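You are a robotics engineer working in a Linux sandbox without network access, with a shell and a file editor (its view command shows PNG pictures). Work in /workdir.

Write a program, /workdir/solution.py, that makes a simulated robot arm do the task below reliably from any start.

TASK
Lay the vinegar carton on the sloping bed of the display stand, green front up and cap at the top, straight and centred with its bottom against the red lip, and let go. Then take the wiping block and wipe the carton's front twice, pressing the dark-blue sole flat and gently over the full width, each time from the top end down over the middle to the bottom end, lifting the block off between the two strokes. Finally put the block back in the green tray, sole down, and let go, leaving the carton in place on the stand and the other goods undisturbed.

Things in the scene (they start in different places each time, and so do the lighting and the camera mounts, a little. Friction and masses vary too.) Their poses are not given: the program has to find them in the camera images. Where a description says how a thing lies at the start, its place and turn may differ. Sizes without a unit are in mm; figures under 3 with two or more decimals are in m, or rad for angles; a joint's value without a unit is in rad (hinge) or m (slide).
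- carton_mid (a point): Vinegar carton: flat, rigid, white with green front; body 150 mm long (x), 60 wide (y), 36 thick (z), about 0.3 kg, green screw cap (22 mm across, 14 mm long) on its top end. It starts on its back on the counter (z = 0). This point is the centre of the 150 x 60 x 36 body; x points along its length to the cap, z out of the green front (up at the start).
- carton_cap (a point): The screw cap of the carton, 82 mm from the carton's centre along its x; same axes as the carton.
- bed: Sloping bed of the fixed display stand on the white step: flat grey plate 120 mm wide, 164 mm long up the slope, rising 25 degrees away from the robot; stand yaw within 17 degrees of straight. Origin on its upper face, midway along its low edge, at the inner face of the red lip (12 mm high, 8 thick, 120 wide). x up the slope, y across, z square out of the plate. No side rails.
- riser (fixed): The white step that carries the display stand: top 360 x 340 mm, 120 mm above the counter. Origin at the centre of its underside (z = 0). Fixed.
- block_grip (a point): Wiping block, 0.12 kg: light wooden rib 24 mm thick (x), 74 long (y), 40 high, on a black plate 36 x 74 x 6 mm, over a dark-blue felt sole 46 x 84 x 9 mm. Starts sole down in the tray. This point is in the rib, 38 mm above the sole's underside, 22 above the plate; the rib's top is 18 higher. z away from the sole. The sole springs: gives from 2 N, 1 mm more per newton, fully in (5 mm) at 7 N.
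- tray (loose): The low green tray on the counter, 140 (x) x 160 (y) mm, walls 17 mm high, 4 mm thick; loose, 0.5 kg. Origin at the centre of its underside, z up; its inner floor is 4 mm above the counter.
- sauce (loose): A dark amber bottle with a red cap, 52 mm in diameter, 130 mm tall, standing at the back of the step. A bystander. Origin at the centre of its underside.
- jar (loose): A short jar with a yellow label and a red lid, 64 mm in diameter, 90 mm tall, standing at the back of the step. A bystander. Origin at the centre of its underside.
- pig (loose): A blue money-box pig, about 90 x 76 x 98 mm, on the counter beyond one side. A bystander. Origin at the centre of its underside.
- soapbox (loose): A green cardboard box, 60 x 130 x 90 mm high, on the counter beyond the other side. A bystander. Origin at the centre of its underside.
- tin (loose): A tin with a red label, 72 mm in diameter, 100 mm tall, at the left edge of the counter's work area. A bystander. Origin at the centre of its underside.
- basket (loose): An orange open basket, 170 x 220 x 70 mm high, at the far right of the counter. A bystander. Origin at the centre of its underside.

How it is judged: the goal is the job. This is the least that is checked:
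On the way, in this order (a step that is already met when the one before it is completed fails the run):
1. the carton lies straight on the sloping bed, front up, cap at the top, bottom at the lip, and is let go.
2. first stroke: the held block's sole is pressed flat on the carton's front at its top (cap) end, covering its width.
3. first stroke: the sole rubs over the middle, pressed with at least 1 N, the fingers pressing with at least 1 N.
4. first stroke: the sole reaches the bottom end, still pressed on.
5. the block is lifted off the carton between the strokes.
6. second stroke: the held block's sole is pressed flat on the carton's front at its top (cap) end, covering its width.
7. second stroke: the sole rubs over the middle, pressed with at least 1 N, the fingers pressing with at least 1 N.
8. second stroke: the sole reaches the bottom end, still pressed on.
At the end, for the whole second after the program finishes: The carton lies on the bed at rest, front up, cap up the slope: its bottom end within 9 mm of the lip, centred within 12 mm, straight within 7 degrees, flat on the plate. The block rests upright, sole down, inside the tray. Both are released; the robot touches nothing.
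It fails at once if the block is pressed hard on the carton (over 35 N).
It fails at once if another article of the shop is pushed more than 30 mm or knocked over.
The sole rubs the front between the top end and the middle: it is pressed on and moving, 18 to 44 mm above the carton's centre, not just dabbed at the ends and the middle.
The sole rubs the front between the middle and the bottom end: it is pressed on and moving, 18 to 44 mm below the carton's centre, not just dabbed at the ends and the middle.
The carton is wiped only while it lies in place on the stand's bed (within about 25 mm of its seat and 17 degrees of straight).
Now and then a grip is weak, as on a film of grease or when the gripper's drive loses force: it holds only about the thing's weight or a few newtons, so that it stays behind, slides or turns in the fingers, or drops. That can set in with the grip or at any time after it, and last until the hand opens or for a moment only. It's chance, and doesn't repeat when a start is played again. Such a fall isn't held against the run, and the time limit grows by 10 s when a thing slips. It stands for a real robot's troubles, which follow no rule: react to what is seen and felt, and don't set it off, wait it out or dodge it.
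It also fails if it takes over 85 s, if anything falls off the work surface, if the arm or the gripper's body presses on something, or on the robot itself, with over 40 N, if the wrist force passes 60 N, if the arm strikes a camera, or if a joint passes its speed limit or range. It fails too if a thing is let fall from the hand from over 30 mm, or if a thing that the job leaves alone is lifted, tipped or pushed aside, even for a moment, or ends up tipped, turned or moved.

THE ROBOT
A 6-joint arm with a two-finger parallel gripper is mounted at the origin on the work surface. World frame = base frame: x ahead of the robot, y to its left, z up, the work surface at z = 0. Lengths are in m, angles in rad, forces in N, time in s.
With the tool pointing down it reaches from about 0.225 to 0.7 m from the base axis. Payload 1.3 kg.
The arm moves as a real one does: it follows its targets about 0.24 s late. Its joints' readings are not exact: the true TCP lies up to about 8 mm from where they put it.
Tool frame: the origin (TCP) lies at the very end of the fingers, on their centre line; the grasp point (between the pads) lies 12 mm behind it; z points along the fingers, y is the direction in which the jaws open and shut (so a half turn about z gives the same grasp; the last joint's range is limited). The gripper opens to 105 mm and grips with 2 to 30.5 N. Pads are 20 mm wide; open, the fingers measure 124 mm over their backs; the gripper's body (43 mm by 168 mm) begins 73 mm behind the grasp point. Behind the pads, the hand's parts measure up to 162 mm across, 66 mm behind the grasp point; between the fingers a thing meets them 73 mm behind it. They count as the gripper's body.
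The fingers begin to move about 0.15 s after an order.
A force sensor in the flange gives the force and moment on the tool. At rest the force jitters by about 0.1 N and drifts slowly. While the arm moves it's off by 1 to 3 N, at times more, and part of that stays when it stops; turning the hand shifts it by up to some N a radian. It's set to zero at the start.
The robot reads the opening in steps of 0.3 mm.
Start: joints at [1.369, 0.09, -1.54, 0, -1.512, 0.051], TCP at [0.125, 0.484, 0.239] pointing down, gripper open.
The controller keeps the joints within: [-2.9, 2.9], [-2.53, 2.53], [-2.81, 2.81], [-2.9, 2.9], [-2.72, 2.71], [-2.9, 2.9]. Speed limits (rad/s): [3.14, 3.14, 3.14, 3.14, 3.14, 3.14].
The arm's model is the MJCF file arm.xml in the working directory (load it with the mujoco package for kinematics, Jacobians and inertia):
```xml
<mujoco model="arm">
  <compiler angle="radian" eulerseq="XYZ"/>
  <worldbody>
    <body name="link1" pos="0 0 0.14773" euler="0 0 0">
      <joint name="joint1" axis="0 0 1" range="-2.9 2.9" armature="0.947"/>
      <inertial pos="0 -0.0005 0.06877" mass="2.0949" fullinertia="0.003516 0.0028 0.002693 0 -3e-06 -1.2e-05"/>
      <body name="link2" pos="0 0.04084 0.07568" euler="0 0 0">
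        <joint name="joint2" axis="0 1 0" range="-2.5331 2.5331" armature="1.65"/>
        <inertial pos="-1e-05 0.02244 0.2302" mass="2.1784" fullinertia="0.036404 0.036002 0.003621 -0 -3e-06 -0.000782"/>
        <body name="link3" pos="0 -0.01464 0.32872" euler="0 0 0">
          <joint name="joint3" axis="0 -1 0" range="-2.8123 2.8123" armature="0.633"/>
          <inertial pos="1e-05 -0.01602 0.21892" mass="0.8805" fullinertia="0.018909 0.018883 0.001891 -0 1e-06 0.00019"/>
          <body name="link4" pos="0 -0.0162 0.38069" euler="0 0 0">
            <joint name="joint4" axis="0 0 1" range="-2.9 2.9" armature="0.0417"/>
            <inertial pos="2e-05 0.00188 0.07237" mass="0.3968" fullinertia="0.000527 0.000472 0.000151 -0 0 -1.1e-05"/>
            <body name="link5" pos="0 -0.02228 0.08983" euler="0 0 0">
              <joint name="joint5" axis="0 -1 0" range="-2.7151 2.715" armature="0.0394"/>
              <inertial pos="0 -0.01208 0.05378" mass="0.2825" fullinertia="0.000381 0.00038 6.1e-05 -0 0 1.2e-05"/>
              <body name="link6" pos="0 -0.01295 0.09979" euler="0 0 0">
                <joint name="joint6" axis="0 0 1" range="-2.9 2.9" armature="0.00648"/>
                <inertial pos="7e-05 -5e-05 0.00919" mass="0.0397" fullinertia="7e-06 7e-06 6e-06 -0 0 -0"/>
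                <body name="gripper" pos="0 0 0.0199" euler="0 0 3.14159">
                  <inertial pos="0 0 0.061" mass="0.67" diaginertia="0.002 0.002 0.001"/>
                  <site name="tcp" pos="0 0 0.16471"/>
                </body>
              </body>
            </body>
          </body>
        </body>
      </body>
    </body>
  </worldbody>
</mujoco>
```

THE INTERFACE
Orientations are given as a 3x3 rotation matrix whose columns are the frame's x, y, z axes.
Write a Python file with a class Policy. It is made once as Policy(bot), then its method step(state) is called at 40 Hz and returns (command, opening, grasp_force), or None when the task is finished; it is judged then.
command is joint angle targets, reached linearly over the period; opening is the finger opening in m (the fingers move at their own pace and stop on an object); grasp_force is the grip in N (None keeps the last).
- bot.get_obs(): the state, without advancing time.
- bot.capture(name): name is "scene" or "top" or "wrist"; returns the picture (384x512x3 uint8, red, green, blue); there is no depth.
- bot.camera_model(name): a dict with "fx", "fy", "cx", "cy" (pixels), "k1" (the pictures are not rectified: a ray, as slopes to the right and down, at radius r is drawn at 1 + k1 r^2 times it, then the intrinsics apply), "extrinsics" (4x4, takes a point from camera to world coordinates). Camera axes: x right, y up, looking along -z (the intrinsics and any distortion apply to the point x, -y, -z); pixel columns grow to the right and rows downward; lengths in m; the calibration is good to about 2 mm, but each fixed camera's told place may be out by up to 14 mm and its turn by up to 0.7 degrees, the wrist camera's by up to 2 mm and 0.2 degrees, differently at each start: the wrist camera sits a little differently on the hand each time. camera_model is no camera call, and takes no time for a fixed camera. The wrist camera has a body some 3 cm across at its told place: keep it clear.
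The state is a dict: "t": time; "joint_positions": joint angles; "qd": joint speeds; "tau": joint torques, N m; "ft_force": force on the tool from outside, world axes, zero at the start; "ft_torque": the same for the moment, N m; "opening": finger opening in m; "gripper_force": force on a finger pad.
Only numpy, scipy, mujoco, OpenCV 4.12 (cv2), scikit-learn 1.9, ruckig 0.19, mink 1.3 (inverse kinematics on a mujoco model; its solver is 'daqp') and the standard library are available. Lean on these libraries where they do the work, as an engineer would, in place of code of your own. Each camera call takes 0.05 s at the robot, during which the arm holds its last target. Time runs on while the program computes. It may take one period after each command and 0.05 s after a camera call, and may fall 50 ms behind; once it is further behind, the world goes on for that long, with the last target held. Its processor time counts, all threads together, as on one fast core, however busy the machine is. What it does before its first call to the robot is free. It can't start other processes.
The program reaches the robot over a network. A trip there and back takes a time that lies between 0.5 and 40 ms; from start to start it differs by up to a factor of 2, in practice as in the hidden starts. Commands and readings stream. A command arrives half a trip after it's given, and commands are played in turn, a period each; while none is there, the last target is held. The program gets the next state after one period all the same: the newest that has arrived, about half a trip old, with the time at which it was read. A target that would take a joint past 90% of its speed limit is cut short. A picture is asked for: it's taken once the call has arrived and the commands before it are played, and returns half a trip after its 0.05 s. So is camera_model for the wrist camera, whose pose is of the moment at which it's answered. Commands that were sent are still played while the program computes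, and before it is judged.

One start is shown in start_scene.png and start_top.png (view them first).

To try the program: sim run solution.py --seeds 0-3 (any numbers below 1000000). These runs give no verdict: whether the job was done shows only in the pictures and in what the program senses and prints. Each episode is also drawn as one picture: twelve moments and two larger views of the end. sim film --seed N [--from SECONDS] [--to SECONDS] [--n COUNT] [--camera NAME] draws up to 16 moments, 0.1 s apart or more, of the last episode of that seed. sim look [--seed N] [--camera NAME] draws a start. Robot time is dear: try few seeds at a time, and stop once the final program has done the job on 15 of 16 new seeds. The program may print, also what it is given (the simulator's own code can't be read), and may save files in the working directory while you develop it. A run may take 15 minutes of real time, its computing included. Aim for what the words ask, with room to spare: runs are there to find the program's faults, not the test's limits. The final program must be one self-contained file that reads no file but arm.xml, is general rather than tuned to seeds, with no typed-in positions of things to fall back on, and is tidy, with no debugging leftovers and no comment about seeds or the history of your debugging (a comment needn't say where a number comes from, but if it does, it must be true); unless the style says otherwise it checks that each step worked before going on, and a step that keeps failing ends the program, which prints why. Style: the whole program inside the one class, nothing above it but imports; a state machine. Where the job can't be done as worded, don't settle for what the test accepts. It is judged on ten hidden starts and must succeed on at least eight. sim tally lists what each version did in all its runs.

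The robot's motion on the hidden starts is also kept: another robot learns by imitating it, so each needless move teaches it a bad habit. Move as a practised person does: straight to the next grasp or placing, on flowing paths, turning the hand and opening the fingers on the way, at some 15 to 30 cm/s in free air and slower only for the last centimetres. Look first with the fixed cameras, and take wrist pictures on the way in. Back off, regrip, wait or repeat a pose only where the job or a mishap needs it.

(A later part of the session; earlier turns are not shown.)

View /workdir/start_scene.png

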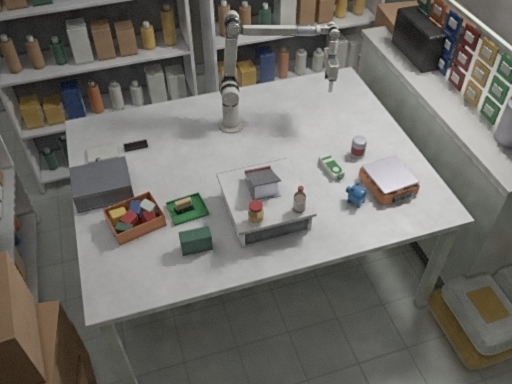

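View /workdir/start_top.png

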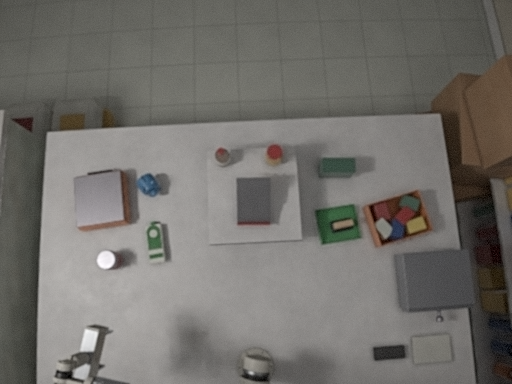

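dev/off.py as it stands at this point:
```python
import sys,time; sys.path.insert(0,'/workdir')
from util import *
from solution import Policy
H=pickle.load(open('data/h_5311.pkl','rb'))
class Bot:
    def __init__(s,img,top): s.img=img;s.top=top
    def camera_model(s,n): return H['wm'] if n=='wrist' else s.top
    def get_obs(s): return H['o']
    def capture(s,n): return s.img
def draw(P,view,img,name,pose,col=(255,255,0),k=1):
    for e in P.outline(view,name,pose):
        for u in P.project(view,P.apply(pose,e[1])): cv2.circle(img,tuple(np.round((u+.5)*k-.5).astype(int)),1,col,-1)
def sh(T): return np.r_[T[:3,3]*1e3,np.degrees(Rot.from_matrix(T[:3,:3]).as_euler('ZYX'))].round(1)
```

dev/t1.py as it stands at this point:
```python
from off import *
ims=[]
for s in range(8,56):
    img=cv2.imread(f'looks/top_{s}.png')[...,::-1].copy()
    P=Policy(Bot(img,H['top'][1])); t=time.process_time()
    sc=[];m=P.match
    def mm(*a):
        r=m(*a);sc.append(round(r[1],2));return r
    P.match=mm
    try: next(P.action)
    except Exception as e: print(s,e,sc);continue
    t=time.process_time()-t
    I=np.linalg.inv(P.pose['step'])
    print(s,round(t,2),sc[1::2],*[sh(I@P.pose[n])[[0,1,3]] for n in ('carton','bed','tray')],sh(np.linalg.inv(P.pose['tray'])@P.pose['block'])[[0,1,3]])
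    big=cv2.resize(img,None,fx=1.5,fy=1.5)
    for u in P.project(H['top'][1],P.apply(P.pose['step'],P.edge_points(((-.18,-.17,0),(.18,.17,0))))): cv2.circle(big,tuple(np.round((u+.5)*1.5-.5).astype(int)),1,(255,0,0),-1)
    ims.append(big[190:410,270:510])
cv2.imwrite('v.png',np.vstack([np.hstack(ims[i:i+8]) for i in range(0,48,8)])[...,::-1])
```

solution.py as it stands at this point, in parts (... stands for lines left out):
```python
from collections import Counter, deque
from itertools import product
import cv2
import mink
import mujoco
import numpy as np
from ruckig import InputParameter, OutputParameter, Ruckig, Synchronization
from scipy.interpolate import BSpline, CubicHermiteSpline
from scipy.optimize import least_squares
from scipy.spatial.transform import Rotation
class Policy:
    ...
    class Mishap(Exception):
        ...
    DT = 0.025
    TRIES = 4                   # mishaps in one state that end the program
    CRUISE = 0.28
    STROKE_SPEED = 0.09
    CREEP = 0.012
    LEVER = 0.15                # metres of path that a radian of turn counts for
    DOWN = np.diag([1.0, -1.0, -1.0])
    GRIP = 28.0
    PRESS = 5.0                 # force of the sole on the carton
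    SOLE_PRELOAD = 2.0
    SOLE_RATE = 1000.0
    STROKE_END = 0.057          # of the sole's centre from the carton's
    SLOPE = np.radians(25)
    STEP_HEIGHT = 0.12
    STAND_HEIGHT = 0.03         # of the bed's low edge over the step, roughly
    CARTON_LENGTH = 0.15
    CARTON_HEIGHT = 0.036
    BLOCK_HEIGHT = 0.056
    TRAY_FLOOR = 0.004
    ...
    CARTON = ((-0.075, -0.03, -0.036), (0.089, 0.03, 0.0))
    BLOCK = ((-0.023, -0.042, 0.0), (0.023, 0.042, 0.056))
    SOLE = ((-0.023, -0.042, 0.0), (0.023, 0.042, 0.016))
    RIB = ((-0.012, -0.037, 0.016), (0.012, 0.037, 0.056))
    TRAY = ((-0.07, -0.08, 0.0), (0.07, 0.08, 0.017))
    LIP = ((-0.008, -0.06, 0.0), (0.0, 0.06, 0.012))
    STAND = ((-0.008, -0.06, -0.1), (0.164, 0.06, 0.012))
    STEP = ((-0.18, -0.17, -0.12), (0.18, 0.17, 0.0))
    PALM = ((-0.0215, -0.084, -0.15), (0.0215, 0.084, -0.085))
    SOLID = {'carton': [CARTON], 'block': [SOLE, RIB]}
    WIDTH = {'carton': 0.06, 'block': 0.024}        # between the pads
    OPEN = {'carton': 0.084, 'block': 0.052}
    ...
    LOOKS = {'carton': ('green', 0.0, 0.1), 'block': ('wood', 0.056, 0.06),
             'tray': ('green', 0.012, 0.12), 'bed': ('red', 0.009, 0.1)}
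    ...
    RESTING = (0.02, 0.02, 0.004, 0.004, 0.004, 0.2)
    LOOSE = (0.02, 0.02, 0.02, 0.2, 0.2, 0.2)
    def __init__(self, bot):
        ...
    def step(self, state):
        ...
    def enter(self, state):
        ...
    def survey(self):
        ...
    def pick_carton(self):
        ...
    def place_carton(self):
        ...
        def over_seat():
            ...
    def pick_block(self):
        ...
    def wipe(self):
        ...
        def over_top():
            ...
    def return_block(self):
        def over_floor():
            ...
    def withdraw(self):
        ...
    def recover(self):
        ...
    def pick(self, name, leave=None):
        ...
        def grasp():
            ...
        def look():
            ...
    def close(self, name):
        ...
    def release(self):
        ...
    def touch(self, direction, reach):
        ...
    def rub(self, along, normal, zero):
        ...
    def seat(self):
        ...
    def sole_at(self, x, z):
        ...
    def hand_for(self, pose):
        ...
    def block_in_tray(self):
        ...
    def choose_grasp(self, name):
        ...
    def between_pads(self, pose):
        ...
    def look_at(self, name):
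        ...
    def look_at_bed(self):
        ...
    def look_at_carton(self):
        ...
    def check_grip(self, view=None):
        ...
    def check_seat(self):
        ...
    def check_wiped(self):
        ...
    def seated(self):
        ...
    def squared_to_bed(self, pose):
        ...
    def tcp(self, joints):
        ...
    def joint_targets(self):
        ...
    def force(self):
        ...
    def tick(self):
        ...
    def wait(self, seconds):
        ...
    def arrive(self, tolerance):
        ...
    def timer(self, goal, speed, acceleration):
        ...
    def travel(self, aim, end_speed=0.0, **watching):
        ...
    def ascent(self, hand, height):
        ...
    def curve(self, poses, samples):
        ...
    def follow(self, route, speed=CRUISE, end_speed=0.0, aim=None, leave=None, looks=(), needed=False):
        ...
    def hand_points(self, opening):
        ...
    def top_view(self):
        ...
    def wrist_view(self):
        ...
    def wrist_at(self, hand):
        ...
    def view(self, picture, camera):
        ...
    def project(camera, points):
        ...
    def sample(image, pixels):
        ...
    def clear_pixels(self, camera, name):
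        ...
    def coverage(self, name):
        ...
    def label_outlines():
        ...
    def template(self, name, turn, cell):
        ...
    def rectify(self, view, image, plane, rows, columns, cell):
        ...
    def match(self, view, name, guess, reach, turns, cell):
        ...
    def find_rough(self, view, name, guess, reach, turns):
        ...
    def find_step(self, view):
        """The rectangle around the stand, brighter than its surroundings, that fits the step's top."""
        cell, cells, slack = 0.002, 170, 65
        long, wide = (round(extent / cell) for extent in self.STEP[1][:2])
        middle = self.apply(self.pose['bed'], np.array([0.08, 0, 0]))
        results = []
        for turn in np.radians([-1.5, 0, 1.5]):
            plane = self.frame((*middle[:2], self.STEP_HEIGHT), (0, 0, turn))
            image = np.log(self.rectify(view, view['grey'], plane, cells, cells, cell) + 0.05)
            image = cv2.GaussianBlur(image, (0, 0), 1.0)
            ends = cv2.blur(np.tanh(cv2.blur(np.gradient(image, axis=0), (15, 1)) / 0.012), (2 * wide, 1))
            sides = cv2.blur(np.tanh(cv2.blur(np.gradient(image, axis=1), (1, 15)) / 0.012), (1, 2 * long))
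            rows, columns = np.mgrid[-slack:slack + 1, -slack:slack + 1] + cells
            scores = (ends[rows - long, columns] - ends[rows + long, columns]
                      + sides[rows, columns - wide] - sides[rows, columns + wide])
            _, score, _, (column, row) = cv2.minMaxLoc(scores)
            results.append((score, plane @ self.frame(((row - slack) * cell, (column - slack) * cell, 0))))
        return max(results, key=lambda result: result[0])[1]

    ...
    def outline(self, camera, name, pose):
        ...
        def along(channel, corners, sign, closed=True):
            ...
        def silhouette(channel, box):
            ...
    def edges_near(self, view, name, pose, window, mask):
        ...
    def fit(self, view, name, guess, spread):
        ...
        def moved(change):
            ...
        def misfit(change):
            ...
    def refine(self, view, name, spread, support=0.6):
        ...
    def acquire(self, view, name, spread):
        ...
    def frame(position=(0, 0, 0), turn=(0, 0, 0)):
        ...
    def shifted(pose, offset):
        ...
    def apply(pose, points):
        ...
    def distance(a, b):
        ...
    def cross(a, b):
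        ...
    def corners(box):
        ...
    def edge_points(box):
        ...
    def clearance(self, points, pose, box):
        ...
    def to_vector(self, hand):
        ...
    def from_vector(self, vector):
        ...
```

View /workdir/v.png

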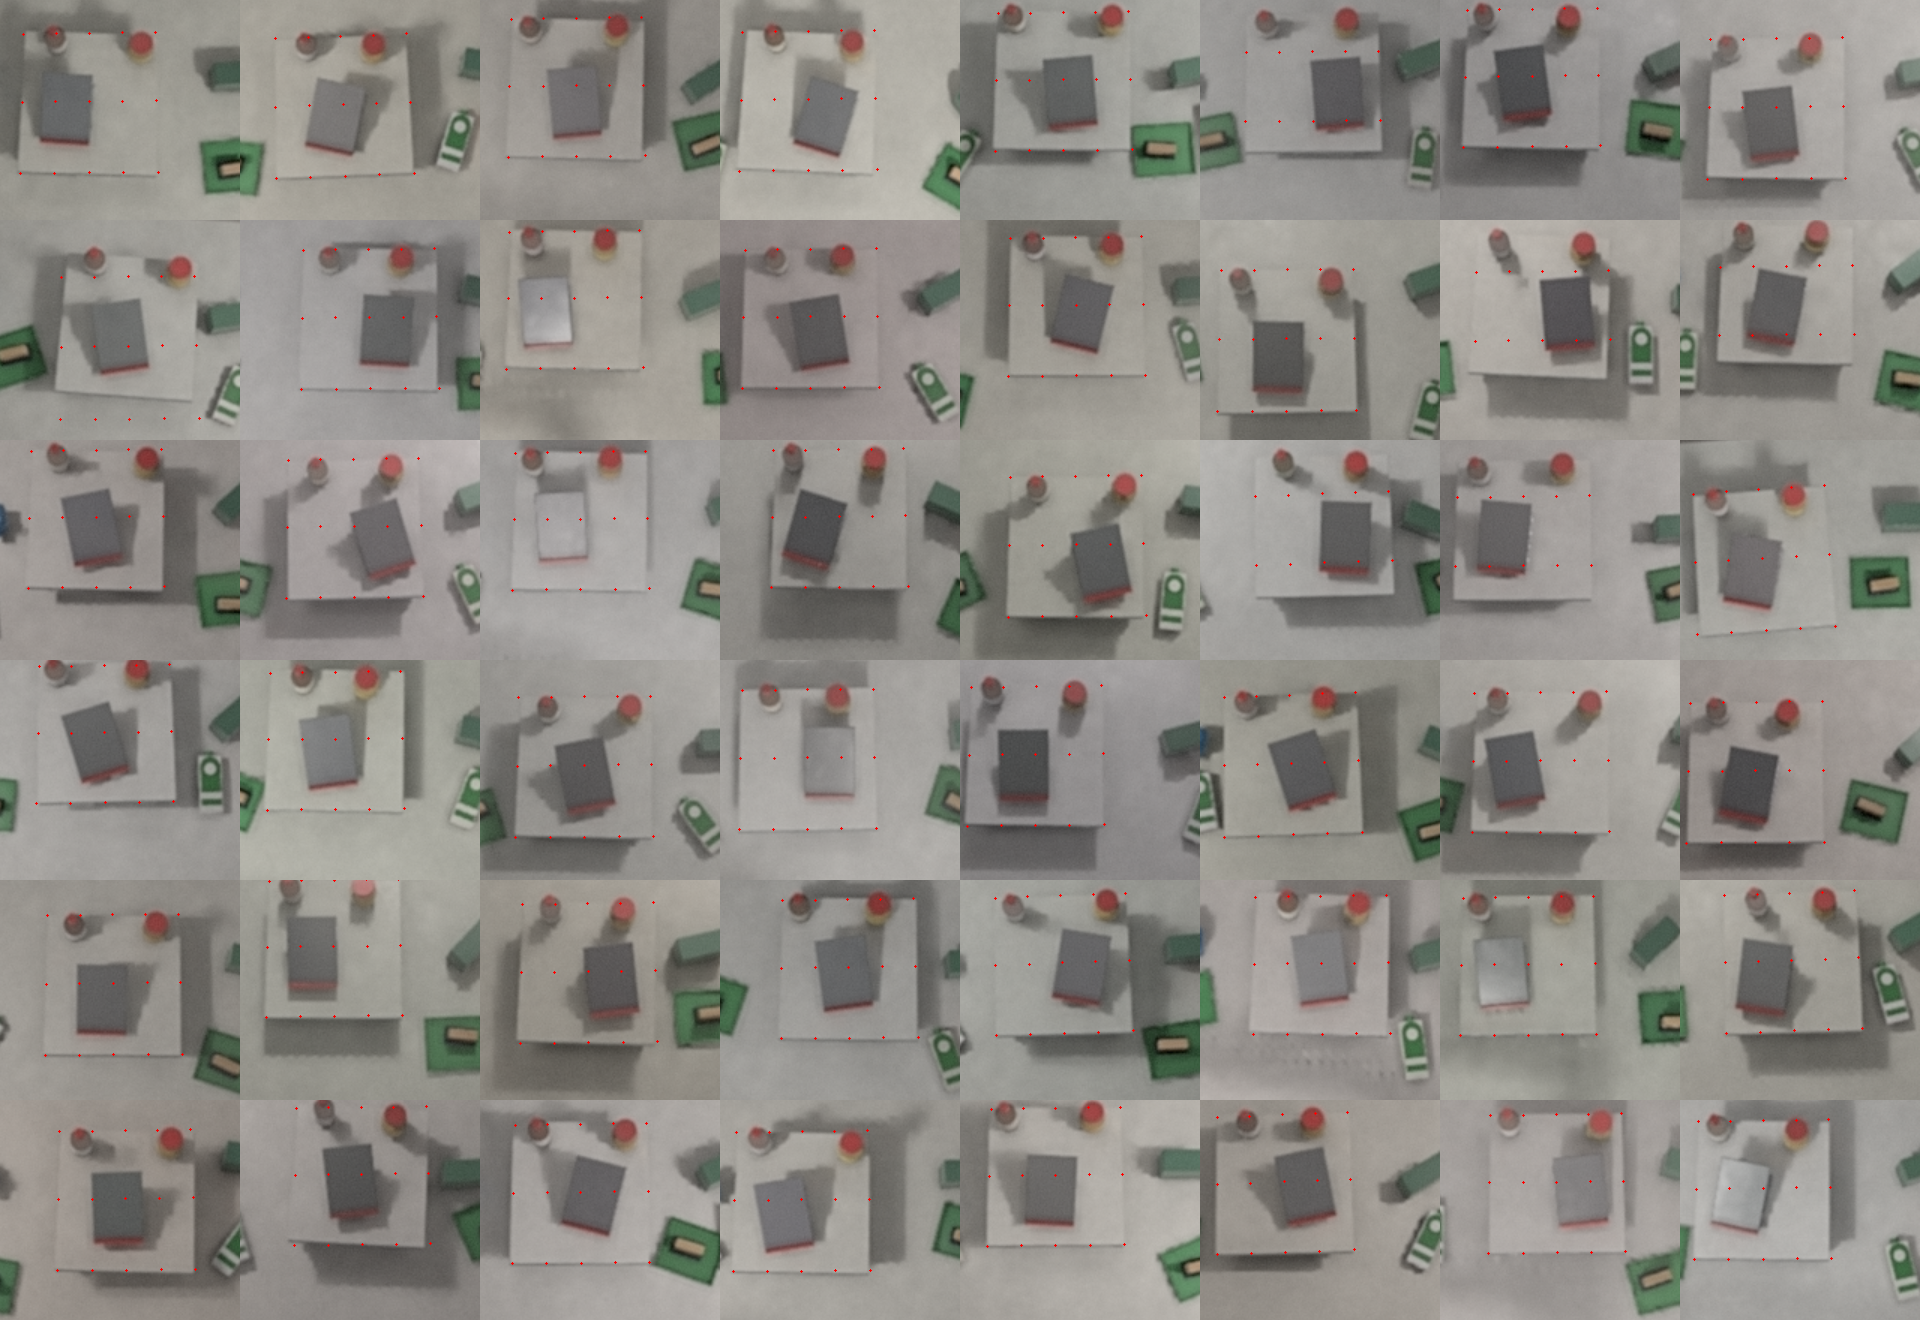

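```bash
cd /workdir; python - <<'E'
s=open('solution.py').read()
s=s.replace("cell, cells, slack = 0.002, 170, 65","cell, cells, slack_x, slack_y = 0.002, 160, 35, 55")
s=s.replace("np.mgrid[-slack:slack + 1, -slack:slack + 1]","np.mgrid[-slack_x:slack_x + 1, -slack_y:slack_y + 1]")
s=s.replace("ends[rows - long, columns] - ends[rows + long, columns]","ends[rows - long, columns] - 0.3 * ends[rows + long, columns]")
s=s.replace("(row - slack) * cell, (column - slack) * cell","(row - slack_x) * cell, (column - slack_y) * cell")
open('solution.py','w').write(s)
E
sed 's/np.radians(\[-1.5, 0, 1.5\])/np.radians(np.arange(-6,7,1.5))/' solution.py > dev/solw.py; sed -i 's/^from off import \*/from off import *\nfrom solw import Policy/' dev/t1.py; python dev/t1.py | cut -c1-100 | awk '{print}' | cut -d']' -f2,3 | paste - - ; cp v.png v2.png
cat > dev/t2.py <<'E'
from off import *
P=Policy(Bot(*H['top'])); next(P.action)
for n in P.pose: print(n,sh(P.pose[n]))
ims=[]
for tag,im,t0,o,i in H['pics']:
    P.obs=H['log'][i-1][0] if H['log'][i-1][0]['t']==t0 else H['log'][i][0]; assert P.obs['t']==t0
    P.hand=fk(P.obs['joint_positions']);P.bot.img=im;P.bot.get_obs=lambda:o
    img=im.copy()
    for n in ('carton','bed','block','tray'):
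        c=P.coverage(n)
        if c<.6: continue
        t=time.process_time();v=P.wrist_view();ok=P.acquire(v,n,np.array(P.RESTING));t=time.process_time()-t
        print(tag,n,round(c,2),ok,round(P.fit(v,n,P.pose[n],np.array(P.RESTING))[1],2),sh(P.pose[n]),round(t,3))
        draw(P,v,img,n,P.pose[n])
    img[P.clear_pixels(v,'tray')==0,2]=150
    ims.append(img)
cv2.imwrite('v.png',np.vstack([np.hstack(ims[i:i+3]) for i in (1,7,10)])[...,::-1]) if 0 else cv2.imwrite('v.png',np.vstack([np.hstack([ims[j] for j in r]) for r in ((2,3,4),(7,8,9),(10,11,12))])[...,::-1])
E
python dev/t2.py
```

View /workdir/v.png

View /workdir/v2.png

```text
 [-111.  363.  -27.] [-106.4   55.8   -3. 	 [ -91.1 -293.1  -18. ] [-114.    34.8  -15. 
 [-113.2  321.5    9. ] [-126.1   -7.6    6. 	 [-178.2  259.   -13.5] [-125.5  -33.4  -16.5
 [-196.4  281.1  -33. ] [-122.1  -27.6    6. 	 [-191.  -285.6  -10.5] [-118.3  -67.7    4.5
 [-242.5  297.4    9. ] [-103.6    8.7    9. 	 [-112.5 -372.4   27. ] [-125.6    0.7    9. 
 [-152.5 -288.   -19.5] [-114.9    0.9   12. 	 [-160.4  411.3  -22.5] [-118.4  -40.2   -3. 
 [-190.9  296.5  -15. ] [-126.4   62.2    3. 	 [-186.  -322.6   30. ] [-123.3  -39.2   10.5
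 [-109.7 -300.8   13.5] [-110.5    4.9  -13.5	 [-182.1 -362.3  -16.5] [-126.5   17.9   -1.5
 [-103.5 -267.9    4.5] [-108.3  -79.7    4.5	 [-174.3  264.     1.5] [-125.9   31.5   -7.5
 [-230.8  300.7   10.5] [-110.5  -14.9   13.5	 [-163.9 -312.1   24. ] [-114.3  -92.2   19.5
 [-208.5  313.3  -12. ] [-108.4   38.2    3. 	 [-246.5  453.    -3. ] [-115.    80.4  -18. 
 [-127.6 -255.4   -3. ] [-126.   -78.8   15. 	 [-132.7  376.8   24. ] [-122.1  -50.4   -6. 
 [-131.4  301.6  -28.5] [-109.9   51.5   -7.5	 [-84.  301.7   3. ] [-110.    42.8  -15. 
 [-120.8 -277.5    1.5] [-111.5   -2.6   16.5	 [-132.2 -357.   -21. ] [-121.6   -1.3    9. 
 [-134.5 -311.3   39. ] [-108.   -20.8   15. 	 [-130.3  297.1   19.5] [-100.5  -54.1   -1.5
 [-135.9 -440.   -21. ] [-112.4   22.2    3. 	 [-76.  243.7  12. ] [-102.   -50.8   15. 
 [-101.1 -373.8  -25.5] [-108.9   44.9   12. 	 [-58.8 266.5   7.5] [-117.3   27.2  -10.5
 [-149.4  356.3  -33. ] [-126.5   24.    -0. 	 [-193.8  358.    25.5] [-104.5   50.1    1.5
 [-124.7  420.7    4.5] [-107.3  -73.2   10.5	 [-225.2 -265.6   19.5] [-103.6   -1.3    9. 
 [-131.   335.9   36. ] [-98.9 -32.9 -12. 	 [-198.7 -253.8   10.5] [-101.3  -15.2   10.5
 [-178.4  318.1   19.5] [-110.3   54.3    4.5	 [ -78.5 -258.1   12. ] [-126.9   79.1  -12. 
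 [-104.6 -297.3  -39. ] [-110.4   14.2    3. 	 [-156.4  337.8   22.5] [-107.6    6.7    9. 
 [-148.   391.9   33. ] [-95.5 -13.4 -16.5	 [-94.9 283.6  45. ] [-119.6   20.7    9. 
 [-145.   307.5   24. ] [-126.3   13.7   -4.5	 [-148.3 -372.7  -30. ] [-100.9  -67.1   12. 
 [-116.8  332.3    1.5] [-110.3  -67.7    4.5	 [-190.7 -367.    15. ] [-104.9   61.1  -12. 
carton [538.5 345.6  36.   16.5   0.    0. ]
tray [ 508.5 -273.6    0.   168.     0.     0. ]
block [ 488.9 -269.5    4.   165.     0.     0. ]
bed [567.2 -44.5 150.   12.  -25.   -0. ]
step [664.1  -3.4 120.    0.    0.    0. ]
c0 carton 0.82 True 1.0 [553.  327.9  34.6  15.2  -0.    0. ] 0.021
c1_m carton 0.78 True 1.0 [553.8 328.   33.2  15.2  -0.    0. ] 0.012
c1_m carton 1.0 True 1.0 [553.3 328.1  33.7  15.3  -0.    0. ] 0.012
c1 carton 1.0 True 1.0 [550.3 328.2  36.4  15.3  -0.    0. ] 0.013
c2 carton 1.0 True 1.0 [550.  328.4  32.8  15.3  -0.    0. ] 0.012
b_m carton 1.0 True 1.0 [550.8 330.4  32.4  15.4  -0.    0. ] 0.012
b_m carton 0.87 True 1.0 [551.9 332.9  32.8  15.5  -0.    0. ] 0.012
b_m carton 0.95 True 1.0 [554.1 332.1  33.9  15.9  -0.    0. ] 0.012
Traceback (most recent call last):
  File "/workdir/dev/t2.py", line 12, in <module>
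    t=time.process_time();v=P.wrist_view();ok=P.acquire(v,n,np.array(P.RESTING));t=time.process_time()-t
                            ~~~~~~~~~~~~^^
  File "/workdir/solution.py", line 520, in wrist_view
    joints = CubicHermiteSpline(*([obs[key] for obs in (before, after)]
ValueError: `x` must be strictly increasing sequence.
```

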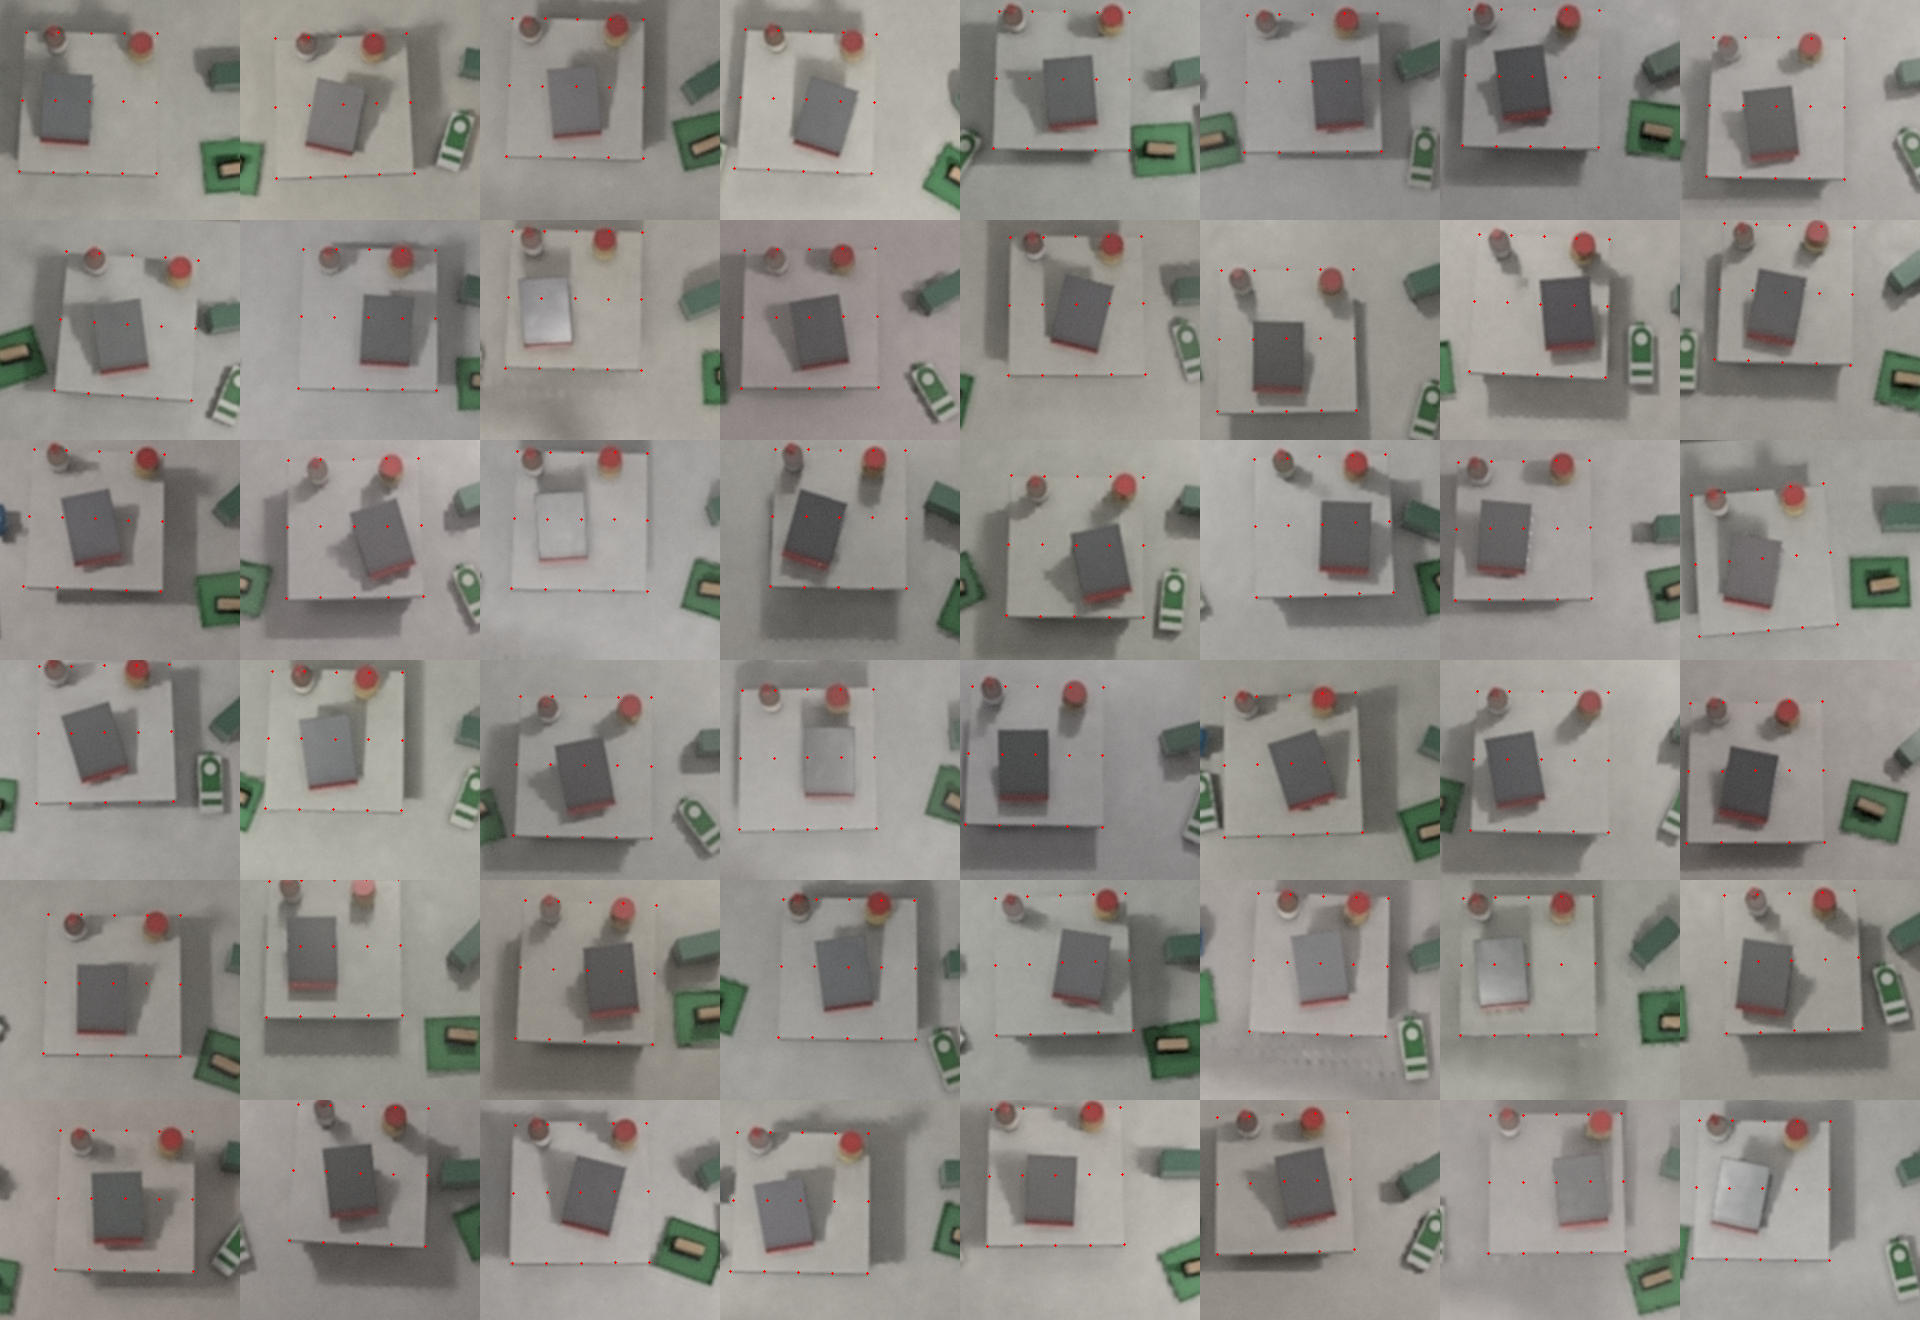

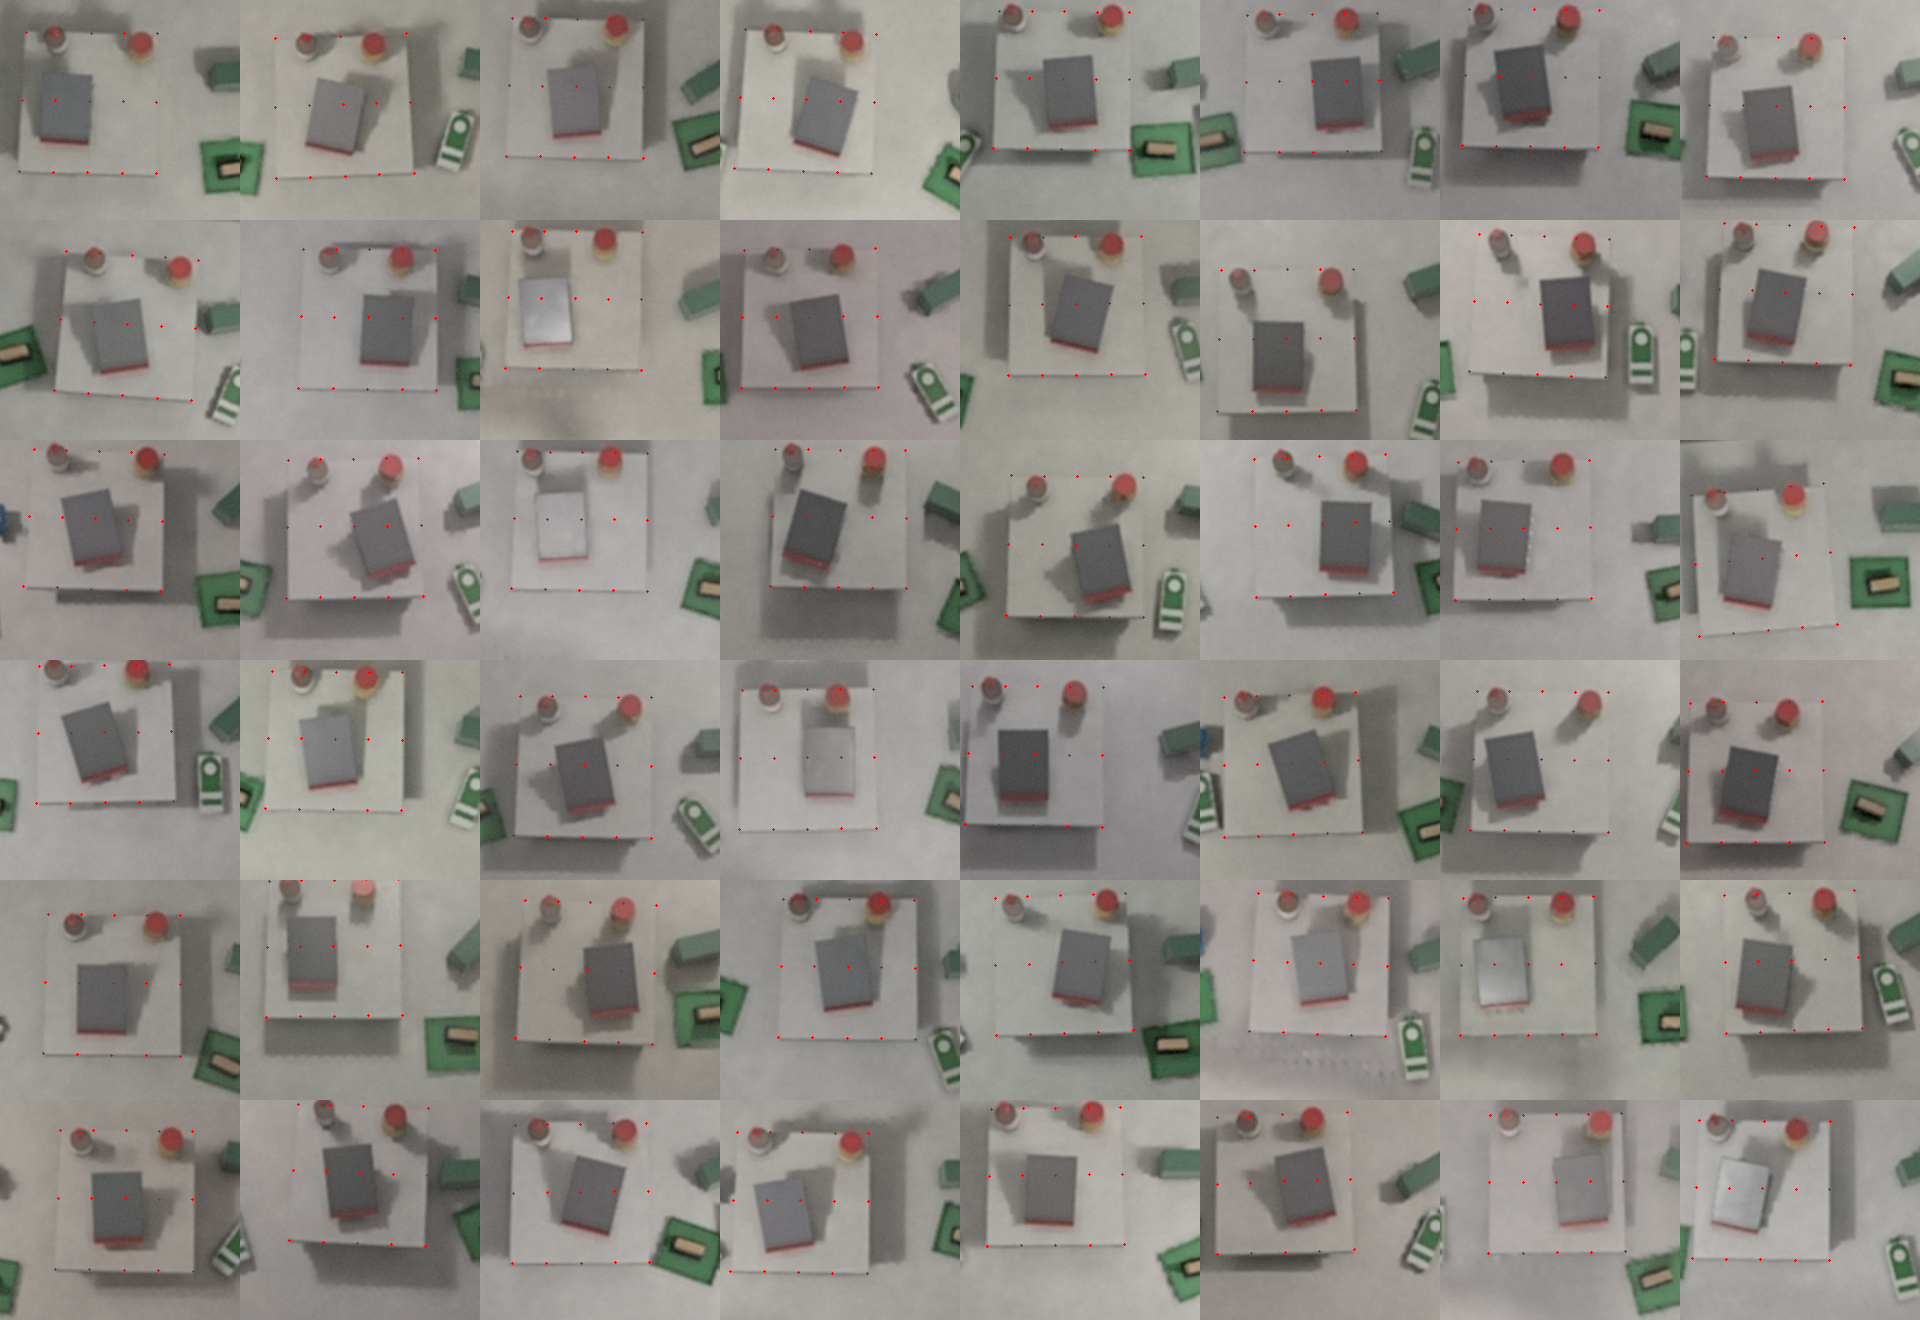

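```bash
cd /workdir; sed -i 's/^    img=im.copy()/    img=im.copy();v=P.wrist_view()/; s/t=time.process_time();v=P.wrist_view();/t=time.process_time();/' dev/t2.py; python dev/t2.py
```

View /workdir/v.png

```text
carton [538.5 345.6  36.   16.5   0.    0. ]
tray [ 508.5 -273.6    0.   168.     0.     0. ]
block [ 488.9 -269.5    4.   165.     0.     0. ]
bed [567.2 -44.5 150.   12.  -25.   -0. ]
step [664.1  -3.4 120.    0.    0.    0. ]
c0 carton 0.82 True 1.0 [553.  327.9  34.6  15.2  -0.    0. ] 0.013
c1_m carton 0.78 True 1.0 [553.8 328.   33.2  15.2  -0.    0. ] 0.008
c1_m carton 1.0 True 1.0 [553.3 328.1  33.7  15.3  -0.    0. ] 0.009
c1 carton 1.0 True 1.0 [550.3 328.2  36.4  15.3  -0.    0. ] 0.009
c2 carton 1.0 True 1.0 [550.  328.4  32.8  15.3  -0.    0. ] 0.008
b_m carton 1.0 True 1.0 [550.8 330.4  32.4  15.4  -0.    0. ] 0.008
b_m carton 0.87 True 1.0 [551.9 332.9  32.8  15.5  -0.    0. ] 0.009
b_m carton 0.95 True 1.0 [554.1 332.1  33.9  15.9  -0.    0. ] 0.009
b_m bed 0.98 True 0.95 [581.1 -63.4 156.6  10.4 -25.2  -0.2] 0.016
b bed 0.96 True 0.96 [581.9 -62.6 156.5  10.8 -25.2  -0.2] 0.009
t0_m block 1.0 False 0.45 [ 502.8 -288.3   10.6  165.     0.     0. ] 0.011
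t0_m tray 1.0 True 0.9 [ 520.3 -303.    -2.5  169.4    0.    -0.1] 0.015
t0 block 1.0 True 0.55 [ 502.7 -305.2    1.1  167.6   -0.     0. ] 0.014
t0 tray 1.0 True 0.95 [ 521.7 -301.5   -2.4  168.5    0.    -0.1] 0.009
t1_m block 1.0 False 0.52 [ 502.7 -305.2    1.1  167.6   -0.     0. ] 0.006
t1_m tray 1.0 True 0.96 [ 521.8 -301.5   -1.7  168.7    0.1   -0.1] 0.008
Traceback (most recent call last):
  File "/workdir/dev/t2.py", line 6, in <module>
    P.obs=H['log'][i-1][0] if H['log'][i-1][0]['t']==t0 else H['log'][i][0]; assert P.obs['t']==t0
                                                             ~~~~~~~~^^^
IndexError: list index out of range
```

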